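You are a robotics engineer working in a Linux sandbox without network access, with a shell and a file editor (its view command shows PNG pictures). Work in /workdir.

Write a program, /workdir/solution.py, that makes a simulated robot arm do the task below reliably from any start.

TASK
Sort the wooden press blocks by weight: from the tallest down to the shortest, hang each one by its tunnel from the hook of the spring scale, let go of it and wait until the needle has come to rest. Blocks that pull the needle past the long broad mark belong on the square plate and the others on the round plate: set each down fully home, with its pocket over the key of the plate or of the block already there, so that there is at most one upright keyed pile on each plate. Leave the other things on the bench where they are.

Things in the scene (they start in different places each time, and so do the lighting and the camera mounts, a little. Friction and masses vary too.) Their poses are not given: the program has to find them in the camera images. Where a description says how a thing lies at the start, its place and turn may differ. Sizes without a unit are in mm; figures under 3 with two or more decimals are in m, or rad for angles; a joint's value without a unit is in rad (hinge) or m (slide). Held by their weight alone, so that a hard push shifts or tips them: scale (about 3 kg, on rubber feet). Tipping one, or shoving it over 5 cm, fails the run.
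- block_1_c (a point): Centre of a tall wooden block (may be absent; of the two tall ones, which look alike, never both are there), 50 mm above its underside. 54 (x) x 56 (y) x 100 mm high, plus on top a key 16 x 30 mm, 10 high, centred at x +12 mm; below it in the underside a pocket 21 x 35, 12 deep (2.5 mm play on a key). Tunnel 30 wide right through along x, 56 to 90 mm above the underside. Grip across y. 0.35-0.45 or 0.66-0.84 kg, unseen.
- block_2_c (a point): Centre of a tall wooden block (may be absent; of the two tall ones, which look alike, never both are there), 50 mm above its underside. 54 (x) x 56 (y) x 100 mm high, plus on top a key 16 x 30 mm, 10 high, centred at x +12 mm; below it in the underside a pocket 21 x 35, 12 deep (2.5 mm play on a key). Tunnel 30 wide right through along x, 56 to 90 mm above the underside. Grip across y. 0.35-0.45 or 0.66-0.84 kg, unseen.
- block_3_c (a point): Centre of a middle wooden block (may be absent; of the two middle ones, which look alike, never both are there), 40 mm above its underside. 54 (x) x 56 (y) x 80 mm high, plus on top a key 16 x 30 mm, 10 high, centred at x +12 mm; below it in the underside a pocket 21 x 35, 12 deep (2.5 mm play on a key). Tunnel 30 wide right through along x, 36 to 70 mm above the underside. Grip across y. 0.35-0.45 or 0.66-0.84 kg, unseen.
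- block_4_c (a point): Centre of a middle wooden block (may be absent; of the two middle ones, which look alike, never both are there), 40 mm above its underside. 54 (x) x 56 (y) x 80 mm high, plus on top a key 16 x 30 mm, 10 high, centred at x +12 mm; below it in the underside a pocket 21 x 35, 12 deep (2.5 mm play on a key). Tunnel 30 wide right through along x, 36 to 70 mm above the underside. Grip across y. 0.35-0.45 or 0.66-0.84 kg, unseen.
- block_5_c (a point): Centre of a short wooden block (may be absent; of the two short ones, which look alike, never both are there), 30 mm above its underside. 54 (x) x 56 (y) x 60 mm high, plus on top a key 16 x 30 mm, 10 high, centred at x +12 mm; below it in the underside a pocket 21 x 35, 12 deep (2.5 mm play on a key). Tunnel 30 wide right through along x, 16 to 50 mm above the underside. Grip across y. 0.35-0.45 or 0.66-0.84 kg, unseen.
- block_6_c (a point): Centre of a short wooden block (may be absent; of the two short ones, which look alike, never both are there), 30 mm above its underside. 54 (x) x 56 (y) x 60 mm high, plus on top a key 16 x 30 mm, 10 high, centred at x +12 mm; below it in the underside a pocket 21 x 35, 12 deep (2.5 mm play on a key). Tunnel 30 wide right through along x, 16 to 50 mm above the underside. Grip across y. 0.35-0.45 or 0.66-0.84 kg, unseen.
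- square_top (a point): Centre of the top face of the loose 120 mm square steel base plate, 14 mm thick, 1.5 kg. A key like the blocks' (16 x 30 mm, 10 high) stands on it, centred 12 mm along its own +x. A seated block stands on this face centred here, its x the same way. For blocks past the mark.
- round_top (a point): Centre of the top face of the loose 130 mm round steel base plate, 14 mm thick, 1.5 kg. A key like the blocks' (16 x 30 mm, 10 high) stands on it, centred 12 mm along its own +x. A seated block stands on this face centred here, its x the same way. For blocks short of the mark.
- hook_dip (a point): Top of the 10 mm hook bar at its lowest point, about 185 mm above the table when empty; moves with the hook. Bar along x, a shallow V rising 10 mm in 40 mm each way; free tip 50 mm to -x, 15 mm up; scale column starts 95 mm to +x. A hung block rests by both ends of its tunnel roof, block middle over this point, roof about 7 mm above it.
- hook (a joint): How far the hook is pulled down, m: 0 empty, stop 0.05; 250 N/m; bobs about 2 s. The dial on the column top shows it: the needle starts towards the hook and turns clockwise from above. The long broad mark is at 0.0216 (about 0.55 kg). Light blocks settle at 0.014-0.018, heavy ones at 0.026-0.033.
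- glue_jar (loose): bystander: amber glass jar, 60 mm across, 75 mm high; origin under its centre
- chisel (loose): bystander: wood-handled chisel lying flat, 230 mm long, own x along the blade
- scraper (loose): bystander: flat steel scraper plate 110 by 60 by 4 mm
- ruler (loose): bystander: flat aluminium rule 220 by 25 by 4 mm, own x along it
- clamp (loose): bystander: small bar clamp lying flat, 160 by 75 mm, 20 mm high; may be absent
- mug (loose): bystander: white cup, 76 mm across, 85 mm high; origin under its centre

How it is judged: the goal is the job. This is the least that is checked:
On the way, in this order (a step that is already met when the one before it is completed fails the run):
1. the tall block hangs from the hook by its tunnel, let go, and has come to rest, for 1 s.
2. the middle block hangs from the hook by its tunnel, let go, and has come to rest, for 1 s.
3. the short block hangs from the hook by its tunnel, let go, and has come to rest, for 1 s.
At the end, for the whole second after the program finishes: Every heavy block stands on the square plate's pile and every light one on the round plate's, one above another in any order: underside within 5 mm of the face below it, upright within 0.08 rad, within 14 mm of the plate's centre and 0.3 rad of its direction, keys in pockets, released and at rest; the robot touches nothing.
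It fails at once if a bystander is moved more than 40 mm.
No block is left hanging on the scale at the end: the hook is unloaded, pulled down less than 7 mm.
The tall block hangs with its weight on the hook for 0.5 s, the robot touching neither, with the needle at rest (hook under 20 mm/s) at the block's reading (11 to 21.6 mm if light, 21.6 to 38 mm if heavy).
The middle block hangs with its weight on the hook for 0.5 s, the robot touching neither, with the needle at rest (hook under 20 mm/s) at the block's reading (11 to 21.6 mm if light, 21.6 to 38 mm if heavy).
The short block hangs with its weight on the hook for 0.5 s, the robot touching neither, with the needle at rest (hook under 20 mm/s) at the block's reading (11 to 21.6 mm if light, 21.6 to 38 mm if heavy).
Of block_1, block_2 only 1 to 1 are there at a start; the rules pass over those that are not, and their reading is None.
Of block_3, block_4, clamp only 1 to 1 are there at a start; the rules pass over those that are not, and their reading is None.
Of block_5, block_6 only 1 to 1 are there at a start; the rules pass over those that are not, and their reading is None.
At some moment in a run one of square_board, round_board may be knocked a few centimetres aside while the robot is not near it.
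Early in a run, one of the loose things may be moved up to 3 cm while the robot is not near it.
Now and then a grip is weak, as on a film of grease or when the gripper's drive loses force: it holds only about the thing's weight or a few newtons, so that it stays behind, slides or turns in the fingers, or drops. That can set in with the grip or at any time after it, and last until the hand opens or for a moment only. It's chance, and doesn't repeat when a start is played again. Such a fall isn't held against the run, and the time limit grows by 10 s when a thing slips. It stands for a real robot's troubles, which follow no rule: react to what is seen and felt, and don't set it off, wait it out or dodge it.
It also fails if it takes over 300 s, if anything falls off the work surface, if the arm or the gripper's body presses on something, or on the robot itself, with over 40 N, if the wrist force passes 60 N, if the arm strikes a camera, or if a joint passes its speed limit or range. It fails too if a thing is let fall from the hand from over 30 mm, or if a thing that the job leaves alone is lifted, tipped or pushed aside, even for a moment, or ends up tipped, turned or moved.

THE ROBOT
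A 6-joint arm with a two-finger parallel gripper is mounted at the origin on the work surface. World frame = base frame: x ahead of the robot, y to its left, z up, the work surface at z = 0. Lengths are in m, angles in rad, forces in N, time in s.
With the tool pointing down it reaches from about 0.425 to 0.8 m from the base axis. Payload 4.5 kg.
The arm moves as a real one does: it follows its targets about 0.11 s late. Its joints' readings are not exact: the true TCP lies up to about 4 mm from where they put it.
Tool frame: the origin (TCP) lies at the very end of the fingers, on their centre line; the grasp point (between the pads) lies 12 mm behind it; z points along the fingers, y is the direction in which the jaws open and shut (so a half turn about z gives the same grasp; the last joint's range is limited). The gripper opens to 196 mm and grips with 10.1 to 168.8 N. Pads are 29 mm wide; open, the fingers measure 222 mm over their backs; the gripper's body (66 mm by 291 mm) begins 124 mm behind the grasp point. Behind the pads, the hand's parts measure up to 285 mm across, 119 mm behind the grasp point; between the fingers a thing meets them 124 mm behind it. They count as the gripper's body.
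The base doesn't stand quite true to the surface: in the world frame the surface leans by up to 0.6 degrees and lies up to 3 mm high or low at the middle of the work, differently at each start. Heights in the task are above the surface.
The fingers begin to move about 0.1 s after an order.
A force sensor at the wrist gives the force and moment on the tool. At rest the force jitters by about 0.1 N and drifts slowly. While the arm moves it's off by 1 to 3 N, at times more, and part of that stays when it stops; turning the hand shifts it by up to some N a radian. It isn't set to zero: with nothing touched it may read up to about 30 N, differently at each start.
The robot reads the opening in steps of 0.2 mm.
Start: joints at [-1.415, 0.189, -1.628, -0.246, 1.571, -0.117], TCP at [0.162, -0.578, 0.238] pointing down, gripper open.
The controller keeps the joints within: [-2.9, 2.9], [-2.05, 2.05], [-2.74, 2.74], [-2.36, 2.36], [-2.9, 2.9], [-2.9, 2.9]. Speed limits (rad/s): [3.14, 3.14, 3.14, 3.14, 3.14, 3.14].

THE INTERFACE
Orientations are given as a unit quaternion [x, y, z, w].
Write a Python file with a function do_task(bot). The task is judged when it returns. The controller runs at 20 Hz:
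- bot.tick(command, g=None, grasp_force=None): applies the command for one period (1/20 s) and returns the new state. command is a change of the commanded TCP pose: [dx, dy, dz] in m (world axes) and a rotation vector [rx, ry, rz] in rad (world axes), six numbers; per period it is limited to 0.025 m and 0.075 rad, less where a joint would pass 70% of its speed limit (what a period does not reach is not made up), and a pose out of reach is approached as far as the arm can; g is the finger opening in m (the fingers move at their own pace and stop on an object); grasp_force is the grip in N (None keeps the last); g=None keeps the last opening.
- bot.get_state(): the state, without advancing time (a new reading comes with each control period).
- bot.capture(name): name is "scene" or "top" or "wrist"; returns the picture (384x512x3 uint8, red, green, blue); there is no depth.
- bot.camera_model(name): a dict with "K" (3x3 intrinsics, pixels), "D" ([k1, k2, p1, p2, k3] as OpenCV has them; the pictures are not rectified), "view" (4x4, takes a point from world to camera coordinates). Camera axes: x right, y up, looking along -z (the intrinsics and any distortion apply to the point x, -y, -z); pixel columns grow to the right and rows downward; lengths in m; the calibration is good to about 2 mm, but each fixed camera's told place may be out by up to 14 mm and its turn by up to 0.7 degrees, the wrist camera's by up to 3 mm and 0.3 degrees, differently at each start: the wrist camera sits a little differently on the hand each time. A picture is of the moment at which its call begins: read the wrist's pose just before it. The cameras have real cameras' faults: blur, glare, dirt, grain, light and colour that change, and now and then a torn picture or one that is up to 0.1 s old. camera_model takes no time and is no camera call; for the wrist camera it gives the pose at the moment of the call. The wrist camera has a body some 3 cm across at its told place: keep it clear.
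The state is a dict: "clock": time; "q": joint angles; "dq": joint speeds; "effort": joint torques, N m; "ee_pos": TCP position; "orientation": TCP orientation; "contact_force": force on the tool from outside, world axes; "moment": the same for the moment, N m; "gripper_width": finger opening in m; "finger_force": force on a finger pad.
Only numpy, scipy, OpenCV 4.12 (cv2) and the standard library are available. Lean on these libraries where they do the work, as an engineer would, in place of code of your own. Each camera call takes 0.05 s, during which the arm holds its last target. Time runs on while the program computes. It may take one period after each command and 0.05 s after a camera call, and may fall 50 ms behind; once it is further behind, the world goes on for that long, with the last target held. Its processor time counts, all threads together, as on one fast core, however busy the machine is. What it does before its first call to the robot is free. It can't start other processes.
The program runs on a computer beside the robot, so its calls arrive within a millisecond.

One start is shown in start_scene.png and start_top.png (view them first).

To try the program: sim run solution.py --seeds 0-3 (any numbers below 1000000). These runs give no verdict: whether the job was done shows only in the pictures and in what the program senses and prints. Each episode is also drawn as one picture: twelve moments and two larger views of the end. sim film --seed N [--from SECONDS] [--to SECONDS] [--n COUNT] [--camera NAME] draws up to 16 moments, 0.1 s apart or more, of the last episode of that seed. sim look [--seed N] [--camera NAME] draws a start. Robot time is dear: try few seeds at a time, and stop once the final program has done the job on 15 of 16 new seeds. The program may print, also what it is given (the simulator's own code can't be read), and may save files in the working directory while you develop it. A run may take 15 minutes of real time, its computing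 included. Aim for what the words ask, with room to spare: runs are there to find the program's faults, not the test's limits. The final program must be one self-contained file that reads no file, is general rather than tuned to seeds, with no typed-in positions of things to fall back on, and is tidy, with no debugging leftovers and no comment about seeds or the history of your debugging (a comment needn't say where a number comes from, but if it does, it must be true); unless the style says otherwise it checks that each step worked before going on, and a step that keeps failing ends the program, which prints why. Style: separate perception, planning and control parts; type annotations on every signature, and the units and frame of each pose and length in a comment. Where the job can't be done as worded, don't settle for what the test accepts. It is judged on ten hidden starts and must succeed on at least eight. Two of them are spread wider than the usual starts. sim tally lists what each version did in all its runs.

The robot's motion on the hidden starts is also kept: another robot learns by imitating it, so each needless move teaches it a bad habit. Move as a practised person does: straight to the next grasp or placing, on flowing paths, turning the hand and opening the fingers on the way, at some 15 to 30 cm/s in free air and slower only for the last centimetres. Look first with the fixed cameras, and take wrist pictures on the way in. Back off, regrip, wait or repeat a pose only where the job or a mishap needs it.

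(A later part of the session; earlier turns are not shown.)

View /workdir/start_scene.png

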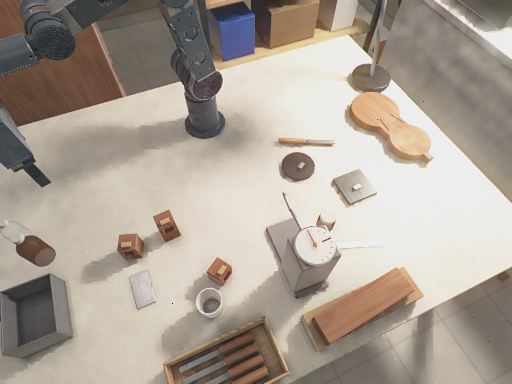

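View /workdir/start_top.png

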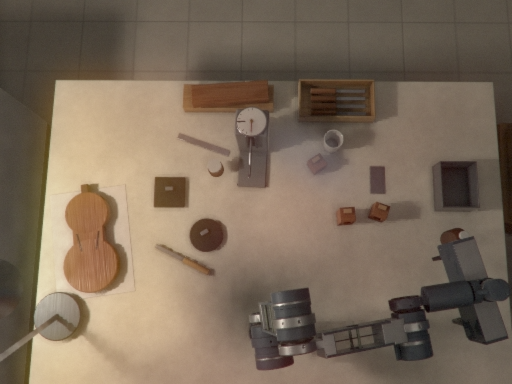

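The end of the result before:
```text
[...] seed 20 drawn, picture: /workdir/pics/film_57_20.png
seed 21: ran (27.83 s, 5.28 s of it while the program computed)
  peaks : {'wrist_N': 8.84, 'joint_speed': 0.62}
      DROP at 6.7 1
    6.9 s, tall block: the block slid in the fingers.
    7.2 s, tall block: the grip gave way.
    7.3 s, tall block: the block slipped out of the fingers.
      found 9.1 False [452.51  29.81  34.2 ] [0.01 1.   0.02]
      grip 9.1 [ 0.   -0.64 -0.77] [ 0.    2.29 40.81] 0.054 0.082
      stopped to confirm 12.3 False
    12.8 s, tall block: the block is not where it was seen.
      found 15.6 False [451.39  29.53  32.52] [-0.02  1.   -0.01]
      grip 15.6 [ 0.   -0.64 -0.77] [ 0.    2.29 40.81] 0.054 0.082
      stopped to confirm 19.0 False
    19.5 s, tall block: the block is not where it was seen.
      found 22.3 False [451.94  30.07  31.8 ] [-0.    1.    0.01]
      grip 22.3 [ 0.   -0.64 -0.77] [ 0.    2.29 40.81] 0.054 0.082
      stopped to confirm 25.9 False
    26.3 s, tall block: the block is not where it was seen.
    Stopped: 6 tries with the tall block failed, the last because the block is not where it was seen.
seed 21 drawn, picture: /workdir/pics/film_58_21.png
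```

```bash
cd /workdir; python3 dev/tk.py 20 45.9 48.3; python3 dev/ev.py 20 45.9 48.3; python3 dev/tk.py 20 31.8 33 2; python3 dev/ev.py 17 48 53.5 | grep -v ' H '; cp pics/a.png pics/b.png; python3 dev/ev.py 15 8 12; python3 dev/ev.py 21 9 13; python3 -c "
import cv2,numpy as np
cv2.imwrite('pics/c.png',np.vstack([cv2.imread(f'pics/film_{n}.png')[675:] for n in ('53_9','55_10','54_15','58_21')]))"
```

View /workdir/pics/b.png

View /workdir/pics/c.png

```text
45.90  407.9 -439.8   30.1 v  9 F  -0.8  -1.7  -0.4 w84.1 f0
45.95  408.0 -439.9   29.9 v  3 F  -0.8  -2.3  -0.3 w79.2 f0
46.00  408.0 -440.0   29.9 v  2 F  -0.7  -2.1  -0.0 w70.3 f0
46.05  408.0 -440.0   29.9 v  1 F  -0.9  -2.1  -0.0 w59.9 f0
46.10  408.0 -440.0   29.9 v  2 F  -1.5  -1.5   0.9 w55.9 f40
46.15  408.0 -440.0   29.9 v  0 F  -1.6  -1.2   1.5 w55.9 f40
46.20  408.0 -440.0   29.9 v  1 F  -1.5  -1.3   1.5 w55.9 f40
46.30  408.0 -440.0   29.9 v  1 F  -1.1  -1.7   1.5 w55.9 f18
46.35  408.1 -440.0   29.9 v  1 F  -1.1  -1.8   1.4 w55.9 f18
46.40  408.0 -439.9   29.8 v  3 F  -0.5  -2.7   1.4 w55.9 f18
46.45  407.9 -439.9   29.8 v  2 F  -0.9  -2.5   1.9 w55.9 f18
46.50  407.9 -439.9   29.4 v  7 F  -0.9  -2.1   1.6 w55.9 f18
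46.55  407.9 -440.0   29.0 v  9 F  -1.0  -2.1   1.9 w55.9 f18
46.60  407.9 -440.0   28.4 v 11 F  -1.1  -2.2   2.0 w55.9 f18
46.65  407.9 -440.0   27.6 v 16 F  -1.0  -2.1   1.8 w55.9 f18
46.70  407.8 -440.0   26.5 v 21 F  -1.6  -3.3   1.5 w55.9 f18
46.75  407.8 -440.0   25.4 v 23 F  -1.2  -2.9   1.7 w55.9 f18
46.80  407.7 -440.0   24.1 v 25 F  -1.1  -3.3   1.4 w55.9 f18
46.85  407.6 -439.9   22.8 v 26 F  -1.2  -3.6   1.1 w55.9 f18
46.90  407.6 -439.9   21.6 v 25 F  -1.3  -3.4   1.6 w55.9 f18
46.95  407.6 -439.8   20.3 v 26 F  -1.7  -2.9   2.3 w55.9 f18
47.00  407.6 -439.7   19.1 v 24 F  -0.7  -3.1   2.0 w55.9 f18
47.05  407.5 -439.7   18.0 v 22 F  -0.9  -2.9   2.0 w55.9 f18
47.10  407.5 -439.6   17.0 v 18 F  -1.4  -3.7   1.7 w55.9 f18
47.15  407.5 -439.6   16.4 v 12 F  -1.6  -3.4   1.4 w55.9 f18
47.20  407.5 -439.6   16.1 v  7 F  -1.3  -3.3   1.7 w55.9 f18
47.25  407.5 -439.6   16.0 v  2 F  -1.2  -3.1   1.5 w55.9 f18
47.30  407.6 -439.6   16.0 v  1 F  -1.2  -3.2   1.6 w55.9 f18
47.35  407.5 -439.5   15.9 v  3 F  -0.7  -3.8   2.1 w55.9 f18
47.40  407.1 -438.6   15.8 v 20 F  -1.2  -6.4  -1.6 w55.9 f18
47.50  406.5 -432.6   17.7 v 64 F  -1.9   2.8   1.0 w55.9 f18
47.55  406.9 -433.6   17.1 v 25 F  -0.8   0.3   2.1 w55.9 f18
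47.60  407.0 -435.7   16.0 v 48 F  -1.2  -2.0   1.2 w55.9 f18
47.65  407.1 -437.0   15.2 v 30 F  -2.0  -1.0   2.1 w55.9 f18
47.70  407.1 -437.7   14.5 v 20 F  -1.6  -0.5   2.8 w55.9 f18
47.75  407.1 -438.3   13.7 v 20 F  -1.2  -0.9   2.2 w55.9 f18
47.80  407.3 -438.9   13.0 v 20 F  -1.0  -0.4   2.4 w55.9 f18
47.85  407.4 -439.2   12.0 v 21 F  -1.4  -0.2   1.8 w55.9 f18
47.90  407.4 -439.3   10.6 v 27 F  -1.5  -0.3   1.9 w55.9 f18
47.95  407.3 -439.3    9.3 v 27 F  -1.4  -1.5   1.9 w55.9 f18
48.00  407.3 -439.3    7.8 v 28 F  -1.2  -0.7   1.0 w55.9 f18
48.05  407.2 -439.3    6.5 v 27 F  -1.5  -0.8   1.7 w55.9 f18
48.10  407.5 -440.2    6.0 v 22 F  -0.8  -0.2   9.1 w55.9 f18
48.15  408.0 -441.2    5.9 v 23 F  -0.8  -1.6  12.6 w55.9 f18
48.20  408.1 -441.4    5.9 v  4 F  -1.8  -0.6  11.7 w55.9 f18
46.20 short  H v  0     0.1     0.5   24.3 y-0.005 t    7  -18 s0.66 sd 0.6 0.6 1.3 =>     0.1     0.5   24.3 y-0.005 0 20ms
47.40 short  H v  0     0.9     0.5    8.0 y-0.008 t   20  -17 s0.75 sd 0.6 0.6 1.1 =>     0.9     0.5    8.0 y-0.008 0 4ms
31.80  409.2  -53.3  187.0 v105 F   0.2  -1.1  -4.4 w55.9 f40
31.95  394.9  -53.6  187.8 v 90 F  -0.7  -0.6  -2.8 w55.9 f40
32.05  385.8  -52.7  188.1 v 85 F  -2.3  -3.5  -3.8 w55.9 f30
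32.20  380.4  -38.8  187.4 v146 F  -1.9  -6.7  -2.2 w55.8 f40
32.30  379.8  -16.2  185.6 v239 F  -1.0  -1.9  -3.7 w55.8 f40
32.45  380.7   21.3  183.9 v249 F  -2.3  -3.2  -2.6 w55.8 f40
32.55  381.0   45.6  182.0 v262 F  -1.1  -1.1  -2.8 w55.8 f40
32.65  381.2   71.5  180.0 v260 F  -2.7  -3.9  -2.9 w55.8 f40
32.80  382.0  107.5  177.7 v226 F  -1.6  -2.3  -4.4 w55.8 f40
32.90  382.8  133.4  176.2 v258 F  -0.0  -0.7  -4.6 w55.8 f40
48.82 scale    v180 MISS =>   517.9   -62.1    1.3 y-0.059 0 32ms
49.12 scale    v254   519.5   -59.6    1.9 y-0.057 t   -8  -27 s0.55 sd 0.6 1.9 1.1 =>   519.5   -59.6    1.9 y-0.057 0 39ms
49.42 scale    v262   519.6   -60.9    3.1 y-0.054 t  -13  -25 s0.51 sd 0.6 1.9 1.1 =>   519.6   -60.3    2.6 y-0.056 1 12ms
49.72 scale    v263 MISS =>   519.6   -60.3    2.6 y-0.056 0 36ms
49.92 scale    v258   520.0   -61.5    3.3 y-0.052 t  -13  -26 s0.44 sd 0.7 1.9 1.1 =>   519.8   -60.9    3.1 y-0.054 1 11ms
50.07 scale    v115   519.5   -62.5    3.0 y-0.057 t  -11  -21 s0.49 sd 0.7 1.0 1.1 =>   519.7   -61.8    3.0 y-0.055 1 12ms
50.32 scale    v 80   518.7   -62.2    2.7 y-0.060 t  -11  -20 s0.52 sd 0.9 0.6 1.1 =>   519.5   -62.1    2.9 y-0.056 1 11ms
50.57 scale    v 79   518.8   -61.9    2.9 y-0.062 t  -12  -21 s0.48 sd 0.9 0.6 1.1 =>   519.3   -62.0    2.9 y-0.057 1 12ms
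50.82 scale    v 81   519.0   -62.0    3.1 y-0.062 t  -14  -21 s0.48 sd 0.9 0.6 1.1 =>   519.2   -62.0    2.9 y-0.058 1 12ms
51.07 scale    v 82   515.3   -61.8    3.1 y-0.054 t  -10  -22 s0.43 sd 0.9 0.6 1.0 =>   518.6   -61.9    2.9 y-0.058 1 64ms
51.32 scale    v 84   519.8   -62.2    2.9 y-0.055 t  -12  -21 s0.43 sd 0.9 0.6 1.0 =>   518.7   -62.0    3.0 y-0.057 1 59ms
52.47 short    v  1 MISS =>   516.7   -66.2  130.2 y-0.057 0 24ms
52.62 short    v  1 MISS =>   516.7   -66.2  130.2 y-0.057 0 26ms
52.77 short    v  1 MISS =>   516.7   -66.2  130.2 y-0.057 0 23ms
52.92 short    v  0 MISS =>   516.7   -66.2  130.2 y-0.057 0 19ms
53.07 short    v  0 MISS =>   516.7   -66.2  130.2 y-0.057 0 23ms
53.22 short    v  0 MISS =>   516.7   -66.2  130.2 y-0.057 0 20ms
53.37 short    v  0 MISS =>   516.7   -66.2  130.2 y-0.057 0 20ms
 9.83 tall     v  1   424.1  -167.0   26.3 y 2.627 t -491 -871 s0.79 sd 0.9 0.8 4.1 =>   424.1  -167.0   26.3 y 2.627 0 4ms
 9.83 short    v  1   391.1  -340.9   -0.9 y 0.093 t    3    1 s0.69 sd 0.8 1.5 3.6 =>   390.8  -341.6   -2.5 y 0.102 1 7ms
10.13 tall     v109   423.2  -166.9   27.5 y 2.623 t -494 -869 s0.76 sd 0.9 0.9 4.3 =>   423.6  -167.1   26.4 y 2.625 1 8ms
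10.13 middle   v109   499.6  -316.2   -2.0 y-0.017 t    2   -9 s0.77 sd 0.8 1.4 3.5 =>   499.5  -317.0   -3.7 y-0.026 1 10ms
10.43 tall     v127   422.3  -168.4   30.6 y 2.618 t -498 -866 s0.66 sd 3.9 3.6 8.2 =>   422.9  -167.5   25.7 y 2.623 1 7ms
10.43 short    v127   389.8  -341.4    0.8 y 0.104 t    4   -1 s0.69 sd 0.8 1.8 4.2 =>   390.2  -342.1   -1.9 y 0.103 1 8ms
10.73 tall     v137 MISS =>   422.9  -167.5   25.7 y 2.623 0 20ms
10.73 scale    v137   472.5    25.3    0.6 y-0.178 t    2   -2 s0.49 sd 0.7 0.8 1.3 =>   473.9    26.0    0.0 y-0.184 1 16ms
11.03 tall     v136 MISS =>   422.9  -167.5   25.7 y 2.623 0 16ms
11.03 middle   v136   501.9  -321.0  -12.0 y-0.031 t    2   -3 s0.65 sd 3.0 1.4 6.3 =>   498.9  -318.9   -5.0 y-0.028 1 8ms
11.23 tall     v124 MISS =>   422.9  -167.5   25.7 y 2.623 0 19ms
11.23 short    v124 MISS =>   390.2  -342.1   -1.9 y 0.103 0 6ms
11.38 tall     v112 MISS =>   422.9  -167.5   25.7 y 2.623 0 16ms
11.38 short    v112 MISS =>   390.2  -342.1   -1.9 y 0.103 0 4ms
11.93 tall     v  3 MISS =>   422.9  -167.5   25.7 y 2.623 0 19ms
11.98 tall     v  3 MISS =>   422.9  -167.5   25.7 y 2.623 0 27ms
10.57 tall     v  4   447.1    23.6   34.8 y-0.081 t  -81 -996 s0.78 sd 2.7 2.3 8.8 =>   447.1    23.6   34.8 y-0.081 0 8ms
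10.57 scale    v  4   590.0    94.6    3.4 y-0.161 t   -7  -13 s0.56 sd 0.6 0.6 1.1 =>   589.8    94.2    3.2 y-0.163 1 11ms
10.88 tall     v 89   446.4    23.8   36.3 y-0.075 t  -75 -997 s0.75 sd 3.0 2.1 8.5 =>   446.8    23.7   35.4 y-0.077 1 8ms
10.88 scale    v 89   589.4    91.8    3.5 y-0.157 t   -2    6 s0.45 sd 0.6 0.7 1.2 =>   589.6    93.4    3.3 y-0.163 1 32ms
11.18 tall     v110   445.7    21.8   34.3 y-0.075 t  -74 -997 s0.94 sd 3.9 3.1 7.7 =>   446.0    22.5   31.5 y-0.076 1 8ms
11.18 scale    v110   589.3    92.8    3.4 y-0.140 t   -7    5 s0.45 sd 0.7 0.8 1.3 =>   589.5    93.6    3.2 y-0.157 1 40ms
11.47 tall     v112   445.5    22.3   31.7 y-0.075 t  -75 -997 s0.63 sd 3.7 3.4 7.7 =>   445.6    22.2   30.5 y-0.075 1 19ms
11.47 scale    v112   589.3    95.7    3.4 y-0.155 t  -11  -15 s0.42 sd 0.7 0.7 1.2 =>   589.4    94.4    3.2 y-0.156 1 40ms
11.78 tall     v116 MISS =>   445.6    22.2   30.5 y-0.075 0 18ms
11.78 scale    v116 MISS =>   589.4    94.4    3.2 y-0.156 0 66ms
12.07 tall     v118 MISS =>   445.6    22.2   30.5 y-0.075 0 8ms
12.07 scale    v118   589.2    98.0    2.2 y-0.180 t   -7    9 s0.51 sd 0.7 0.8 1.2 =>   588.9    95.8    3.1 y-0.160 1 60ms
12.22 tall     v112 MISS =>   445.6    22.2   30.5 y-0.075 0 8ms
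12.22 scale    v112   589.5    98.1    2.1 y-0.179 t   -7    4 s0.62 sd 0.7 0.9 1.1 =>   588.9    96.4    3.1 y-0.162 1 16ms
12.78 tall     v  3 MISS =>   445.6    22.2   30.5 y-0.075 0 12ms
12.82 tall     v  3 MISS =>   445.6    22.2   30.5 y-0.075 0 15ms
12.88 tall     v  3 MISS =>   445.6    22.2   30.5 y-0.075 0 16ms
12.93 tall     v  3 MISS =>   445.6    22.2   30.5 y-0.075 0 12ms
```

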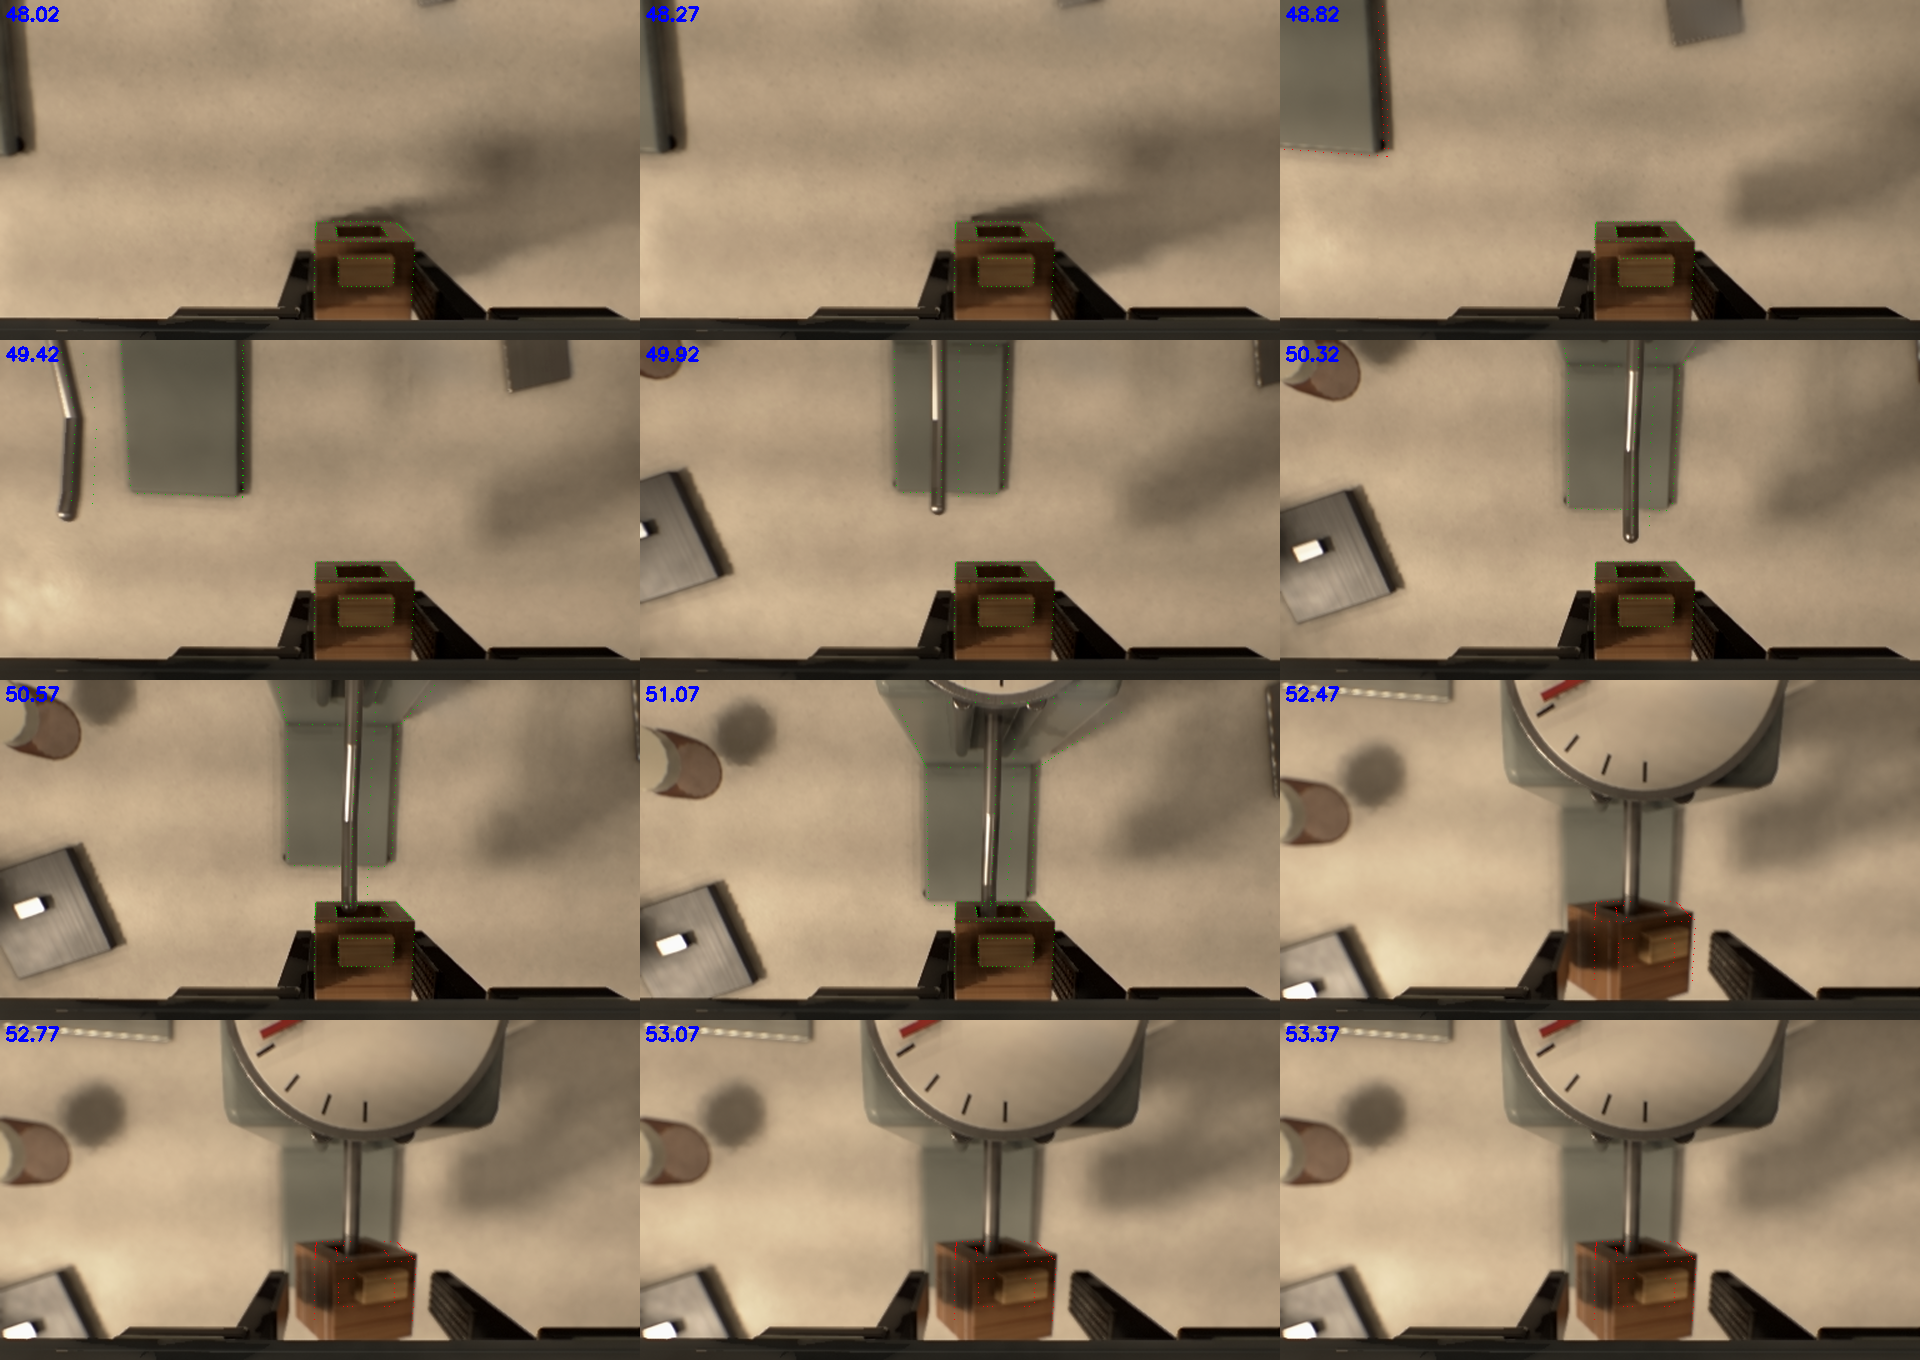

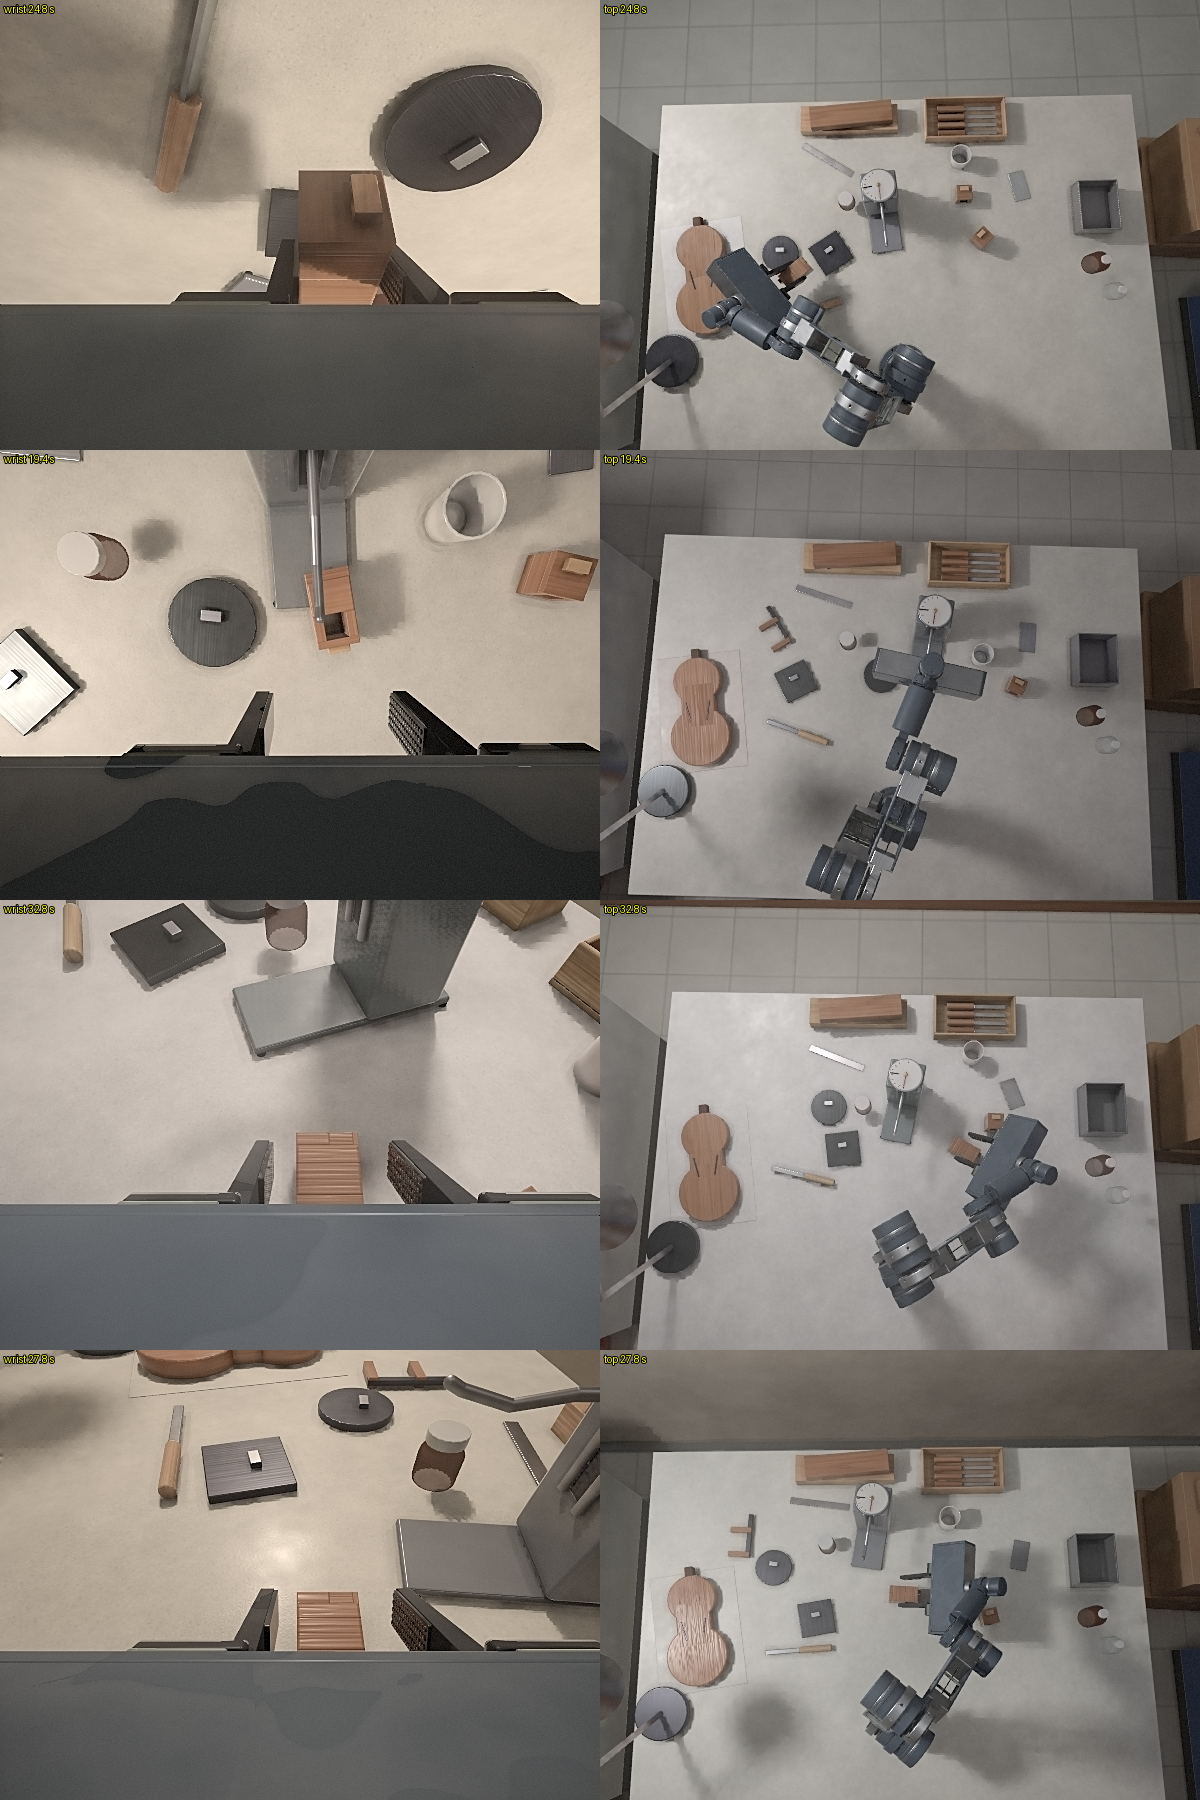

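```bash
cd /workdir; PYTHONPATH=dev python3 - <<'E'
from ed import sub
sub('src/a_geometry.py',('DIAL = Shape','\n\n'),'''DIAL = dial_shape(0.006)
DIAL_FROM_NEAR = dial_shape(0.001)''','''def pads_shape''','''def dial_shape(spacing: float) -> Shape:
    """The rim of the dial's face, sampled every spacing (m), with the origin on the bench below its centre."""
    return Shape(ring_edge(DIAL_CENTRE[2] * Z, DIAL_RADIUS, Z, BRIGHT, spacing), boxes(), DIAL_CENTRE[2])


def pads_shape''')
sub('src/b_match.py',('LOOSE =','GRIPPED ='),'''LOOSE = np.array([0.02, 0.02, 0.01, 0.1, 0.1, 0.4])  # world axes, for a block that has been let go or has fallen
HANGING = np.array([0.02, 0.02, 0.02, 0.15, 0.15, 0.1])  # world axes
''')
sub('src/d_world.py',('    def other_turns','    def add'),'''    def likely_poses(self) -> list[Pose]:
        """Guesses (the frame of its pose) for a thing that has hardly moved."""
        if self.freedom is GRIPPED:
            return [self.pose, self.anchor]
        if self.freedom is LOOSE:  # only key and tunnel tell a block's four sides apart
            return [self.pose @ make_pose(turn=angle * Z) for angle in full_turn(4)]
        return [self.pose if self.freedom is HANGING else squared(self.pose)]

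    def other_turns(self) -> list[Pose]:
        """Guesses (the frame of its pose) for a thing that has turned: about the jaws, the hook or the vertical."""
        steps = np.arange(-3, 4)
        if self.freedom is GRIPPED:
            return [make_pose(turn=0.08 * k * Y) @ self.anchor for k in steps]
        if self.freedom is HANGING:
            top = self.shape.height * Z
            return [self.anchor @ make_pose(top, 0.12 * k * X) @ make_pose(-top) for k in steps]
        return turned(squared(self.pose), [0] if self.freedom is ROUND else 0.3 * self.freedom[5] * steps)

''',('''        self.confirmed = False
        guesses''','        if match.score < 0.78'),'''        seen = outline(view, self.shape, self.pose, screens)
        self.confirmed &= bool(seen.weights.sum() < 0.8 * seen.expected)  # a thing out of sight is not in doubt
        match = locate(view, self.shape, self.likely_poses(), 0.008, self.freedom, screens)
''','# the latest picture and at least one more bear the pose out','# whether the latest picture of it and at least one more bear the pose out')
sub('src/e_plan.py',('def possible_grips','def grip_clearance'),'''def grasp_points(shape: Shape, down: Array) -> list[tuple[float, Array, Array, float]]:
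    """Awkwardness, grasp point (m), jaw direction and width (m) of the ways to pinch a block, in its own frame.

    Down is the direction of gravity in that frame.
    """
    top = shape.height * Z
    beside_tunnel = (-0.01 if down[1] > 0.5 else 0.01) * Y
    if down[2] < -0.9:
        levels, offsets = [(0.0, top - 0.022 * Z), (0.3, top - 0.008 * Z)], (0.0, -0.011, 0.011)
    else:
        levels, offsets = [(0.0, top / 2), (0.2, top - 0.025 * Z), (0.2, 0.028 * Z)], (0.0,)
    pinches = [(1.0, (top + KEY_HEIGHT * Z) / 2, Z, shape.height + KEY_HEIGHT)]
    for cost, point in levels:
        pinches += [(cost + 20 * abs(x), point + x * X, Y, 2 * BLOCK_HALF[1]) for x in offsets]
        pinches.append((cost + 0.5, point + beside_tunnel, X, 2 * BLOCK_HALF[0]))
    return [pinch for pinch in pinches if abs(pinch[2] @ down) < 0.4]


def possible_grips(shape: Shape, block: Pose) -> list[tuple[float, Grip]]:
    """Grips on a block at a pose (world frame), each with its awkwardness, the most natural first."""
    down, outwards = -block[2, :3], unit(block[:3, 3] * (1, 1, 0)) @ block[:3, :3]
    grips = []
    for cost, point, jaw, width in grasp_points(shape, down):
        for fingers in Rotation.from_rotvec(np.outer(full_turn(36), jaw)).apply(np.roll(jaw, 1)):
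            tilt = np.arccos(np.clip(fingers @ down, -1, 1))
            for side in (-jaw, jaw) if tilt < MOST_TILT else ():
                hand = make_pose(point + GRASP_SETBACK * fingers)
                hand[:3, :3] = np.c_[np.cross(side, fingers), side, fingers]
                backwards = float(hand[:3, 0] @ outwards < 0)
                grips += [(cost + tilt + backwards + tightness, Grip(hand, width, width + room))
                          for tightness, room in ((0.0, 0.028), (0.12, 0.014))]
    return sorted(grips, key=lambda item: item[0])


''',('def choose_grip','def parking_poses'),'''def clear_grips(shape: Shape, source: Route, obstacles: Boxes) -> Iterator[tuple[float, Grip, float]]:
    """Awkwardness, grip and least gap (m) of each way to take a block out along a route (world frame), best first."""
    for cost, grip in possible_grips(shape, source[-1].pose):
        gap = grip_clearance(grip, source, obstacles)
        if gap >= LEAST_GAP:
            yield cost, grip, gap


def choose_grip(grips: Iterable[tuple[float, Grip, float]], target: Target, obstacles: Boxes) -> Grip | None:
    """The best of some clear grips that also serves at a target among obstacles (world frame), if any does."""
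    best, best_cost = None, np.inf
    for cost, grip, gap in grips:
        if cost >= best_cost:
            break
        gap = min(gap, grip_clearance(grip, target(grip.hand), obstacles))
        cost += 60 * max(0.0, GOOD_GAP - gap)
        if gap >= LEAST_GAP and cost < best_cost:
            best, best_cost = grip, cost
    return best


''','    They are upright; a block that is upside down may also be laid on its side, as a first step.','    Upright ones come first; a fallen block may also be laid on its side, as a first step.',
('    for hand in distinct(','def plan_transit'),'''    places = [resting_poses(shape, hand[:3, 3] - 0.025 * Z, np.arctan2(hand[1, 0], hand[0, 0]) + PARKING_TURNS)
              for hand in distinct(itertools.islice(roomy, 80), 0.08)[:3]]
    for ways in places:
        yield from ways[0]
    for ways in places if block[2, 2] < 0.9 else ():
        yield from sorted(itertools.chain(*ways[1:5]), key=lambda pose: -pose[:2, 2] @ unit(pose[:2, 3]))


def hand_down(point: Array) -> Pose:
    """The TCP pose (world frame) at a point (m) with the fingers down and the camera outwards."""
    return make_pose(point, np.arctan2(point[1], point[0]) * Z) @ make_pose(turn=np.pi * X)


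''','MOST_TILT = ','PARKING_TURNS = np.array([0, 0.6, -0.6, 1.3, -1.3, 2.2, -2.2, np.pi])  # rad from the handiest heading\nMOST_TILT = ',
('    best, least_lack = [], np.inf','        hands = sampled([start'),'''    ways.sort(key=lambda way: sum(itertools.starmap(distance, itertools.pairwise([start, *way, end]))))
    halfway = unit((start + end)[:3, 3] * (1, 1, 0))  # the long way round, for a wrist that cannot turn the short way
    ways += [[hand_down(radius * halfway + height * Z)] for height in (0.2, 0.27, 0.33) for radius in (0.5, 0.4)]
    best, least_lack = [], np.inf
    for vias in ways:
''')
sub('src/f_control.py',('        self.sent:','        self.velocity = np.zeros'),'''        self.sent: deque[Pose] = deque([self.commanded] * 3, 3)  # world frame, one target per period
        self.sag = np.zeros(6)  # shift (m) and turn (rad), world axes, by which the arm stays off its target
''','''make_pose(SMOOTHING @ trail[:, :3, 3] - self.sag,
                           Rotation.from_matrix(trail[:, :3, :3]).mean(SMOOTHING).as_rotvec())
        step = difference(target,''','''make_pose(SMOOTHING @ trail[:, :3, 3],
                           Rotation.from_matrix(trail[:, :3, :3]).mean(SMOOTHING).as_rotvec())
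        step = difference(nudged(target, -self.sag[:3], -self.sag[3:]),''','+ [self.commanded[:3, 3]])','+ [self.commanded])',
('        error = self.state["ee_pos"]','\n    def advance'),'''        rate = np.abs(difference(self.sent[-1], self.sent[0])) / (2 * PERIOD)
        gain = 0.15 if rate[:3].max() < 0.1 and rate[3:].max() < 0.2 else 0.03
        self.sag += gain * (difference(self.pose, self.sent[0]) - self.sag)
''','np.linalg.norm(step[3:]) / TURN_RATE)','np.linalg.norm(step[3:] / TURN_RATES))','TURN_RATE = 1.1  # rad/s of the hand','TURN_RATES = np.array([0.7, 0.7, 1.1])  # rad/s of the hand about the world axes',
'[nudged(self.commanded, (self.pose - self.commanded)[:3, 3])] * len','[self.pose] * len')
sub('src/g_task.py',('        grip = choose_grip(self.block.shape','        if grip is None:\n            raise'),'''        grip = choose_grip(clear_grips(self.block.shape, source, obstacles), target, obstacles)
        if grip is None:
            grips = list(clear_grips(self.block.shape, source, obstacles))
            choices = (choose_grip(grips, lambda _: route, obstacles) for route in self.parking_routes())
            grip = next(filter(None, choices), None)
''',
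('    def parking_routes','    def plan_grip'),'''    def parking_routes(self) -> Iterator[Route]:
        """Routes to places near the block where it could be set down, the best first."""
        if self.spots is None:
            self.spots = self.bench.bare_spots()
        obstacles = self.bench.solids(self.block)
        return map(bench_route, parking_poses(self.block.shape, self.block.pose, self.spots, obstacles))

''','''        self.slides = 0  # how''','''        self.spots: Array | None = None  # m, world frame: bare bench, if it was sought for the latest grip
        self.slides = 0  # how''','''        source, obstacles = self.to_block(), self.bench.solids(self.block)
''','''        source, obstacles, self.spots = self.to_block(), self.bench.solids(self.block), None
''',
('    def set_down','        self.let_go()\n        self.rise()\n\n    # ---'),'''    def set_down(self, pose: Pose, doubt: float) -> None:
        """Lower the held block until it is borne, at most doubt (m) below a pose (world frame), and leave it there."""
        hand = nudged(self.arm.lead, (pose - self.arm.lead @ self.held.pose)[:3, 3])
        if self.arm.lead[2, 3] > hand[2, 3] + 0.014:
            self.arm.follow(lambda: [Waypoint(nudged(hand, 0.014 * Z), NEAR)])
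        self.arm.touch(Waypoint(nudged(hand, -doubt * Z), 0.025))
''','self.set_down(route[-1].pose)','self.set_down(route[-1].pose, 0.007)','self.set_down(self.taken_from)','self.set_down(self.taken_from, 0.0)',
', 0.022), 5.0)',', 0.022))',
'''        elif pose[2, 3] - ground[2] > 0.06''','''        elif self.pull and distance(pose, home := self.to_pile(self.grip.hand)[-1].pose) < KEY_HEIGHT:
            self.set_down(home, 0.002)
        elif pose[2, 3] - ground[2] > 0.06''',
('        self.arm.follow(lambda: self.hand_path(self.to_hook(pull))','    def read_scale'),'''        scale, centre = self.bench.scale, make_pose(DIAL_CENTRE[0] * X)
        dial = Thing(DIAL_FROM_NEAR, squared(scale.pose) @ centre, ROUND)

        def centre_on_dial() -> None:
            view, hand = self.eyes.wrist()
            if dial.track(self.in_world(view, hand), self.arm.velocity, 0.012, boxes()):
                scale.reset(dial.pose @ np.linalg.inv(centre), STEADY)

        self.arm.follow(lambda: self.hand_path(self.to_hook(pull))[-1:], centre_on_dial, 0.15)
        self.arm.follow(lambda: self.hand_path(self.to_hook(pull))[-1:])
        self.arm.settle(0.03)
        self.grip = self.grip._replace(opening=0.09)
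        self.let_go(HANGING)
        self.hanging = True

''','''"""Lower the threaded block until the spring bears about the weight felt at the wrist, and let go."""''','''"""Lower the threaded block until the spring bears about the weight felt at the wrist, and let go.

        The dial, now close to the camera, shows best where the middle of the hook is.
        """''',
'''    def let_go(self) -> None:
        """Release the block where it is."""
        self.block.reset(self.arm.pose @ self.held.pose, LOOSE)''','''    def let_go(self, freedom: Array = LOOSE) -> None:
        """Release the block where it is; the freedom says how it may move from there."""
        self.block.reset(self.arm.pose @ self.held.pose, freedom)''','[-1].pose, LOOSE)\n            self.confirm','[-1].pose, HANGING)\n            self.confirm',
'''        view = view._replace(camera=nudged(hand @ view.camera, -EXPOSURE_LAG * self.arm.velocity))
''','''        view = self.in_world(view, hand)
''','''    def look(self''','''    def in_world(self, view: View, hand: Pose) -> View:
        """A wrist view taken from the tool frame to the world frame, given the TCP's pose (world frame) read with it."""
        return view._replace(camera=nudged(hand @ view.camera, -EXPOSURE_LAG * self.arm.velocity))

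    def look(self''','''        view, hand = self.eyes.wrist()
        return [self.eyes.fixed("scene"), self.eyes.fixed("top"), view._replace(camera=hand @ view.camera)]''','''        return [self.eyes.fixed("scene"), self.eyes.fixed("top"), self.in_world(*self.eyes.wrist())]''',
'''            lookout = make_pose(place, np.arctan2(ahead[1], ahead[0]) * Z) @ make_pose(turn=np.pi * X)
''','','Waypoint(lookout, FAST)','Waypoint(hand_down(place), FAST)',
'''        for _ in range(TRIES):
            try:''','''        counts: Counter[str] = Counter()
        while max(counts.values(), default=0) < TRIES:
            try:''','''                mishap = caught
''','''                mishap = caught
                counts[str(mishap)] += 1
''','f"{TRIES} tries with the {name} block failed, the last because {mishap}"','f"{TRIES} times with the {name} block, {mishap}"','TRIES = 6  # per block','TRIES = 5  # for each step with each block')
sub('src/f_control.py','goal: Waypoint, push: float)','goal: Waypoint)','until something bears on it with a push (N); whether','(world frame) until something bears the load; whether','- free > push','- free > TOUCH_FORCE','SMOOTHING =','TOUCH_FORCE = 4.5  # N\nSMOOTHING =',
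'f"the hand met a force of {np.linalg.norm(force):.0f} N"','"the hand bumped into something"')
sub('src/a_geometry.py','import deque','import Counter, deque')
sub('src/d_world.py','if thing.freedom is LOOSE:\n            return 0.025','if thing.freedom is LOOSE or thing.freedom is HANGING:\n            return 0.025')
E
cat > dev/t_dial.py <<'E'
exec(open('/workdir/dev/common.py').read())
for seed in sys.argv[1:]:
    t,shots,ev=load(seed);out=''
    for i,e in enumerate(ev[:-1]):
        n=ev[i+1]
        if e['name']=='scale' and not n['held'] and n['name'] in BLOCKS and n['guess'][2,3]>.05 and np.linalg.norm(n['vel'])<.01:
            d=Thing(DIAL_FROM_NEAR,squared(e['pose'])@make_pose(.145*X),ROUND)
            for x in (e,n,ev[i+3]):
                m=d.track(evview(seed,shots,x),np.zeros(3),.012,boxes());out+=f" {(m.pose[:3,3]-transform(e['pose'],.185*Z)+.185*Z-squared(e['pose'])[:3,0]*.145).round(4)*1e3} {m.score:.2f}" if m else ' miss'
            out+=f" tilt {ev[i+8]['pose'][:2,2].round(3)}\n"
    print(seed,out)
E
python3 dev/t_dial.py 16 17 20 9 10
```

```text
16  [-0.1 -0.1 -1.1] 0.97 [-0.4 -0.1 -0.6] 0.94 [-0.4  0.  -0.3] 0.94 tilt [0.007 0.034]
 [1.3 0.7 1.4] 0.97 [1.1 0.8 2.4] 0.95 [1.1 0.8 2.5] 0.94 tilt [0.007 0.015]
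 [1.6 0.3 1.9] 0.96 [1.3 0.5 4. ] 0.95 [1.3 0.6 3.9] 0.95 tilt [0.008 0.024]

17  [-1.2  0.6  2.8] 0.96 [-1.3  0.9  3.9] 0.70 [-1.4  1.   3.9] 0.71 tilt [-0.01  -0.011]
 [-0.   7.3  0.9] 0.97 [-0.3  7.5  2.5] 0.96 [-0.3  7.5  2.5] 0.95 tilt [-0.013 -0.094]
 [0.5 7.1 0.7] 0.97 [0.2 7.3 2.2] 0.97 [0.2 7.3 2.4] 0.97 tilt [-0.002  0.001]

20  [-1.6  3.3  1. ] 0.95 [-1.7  3.2  1.9] 0.96 [-1.7  3.2  2. ] 0.96 tilt [-0.01  -0.044]
 [-2.2  2.9  2. ] 0.95 [-2.2  2.8  3.1] 0.95 [-2.2  2.8  3.1] 0.95 tilt [-0.013 -0.053]

9  [ 1.  -0.3 -0.9] 0.96 [ 0.6 -0.3 -1.1] 0.95 [ 0.6 -0.3 -1.2] 0.95 tilt [0.014 0.032]

10  [ 0.1 -0.7  0.7] 0.97 [-0.3 -0.7  1.6] 0.97 [-0.2 -0.7  1.6] 0.97 tilt [-0.002 -0.015]
```

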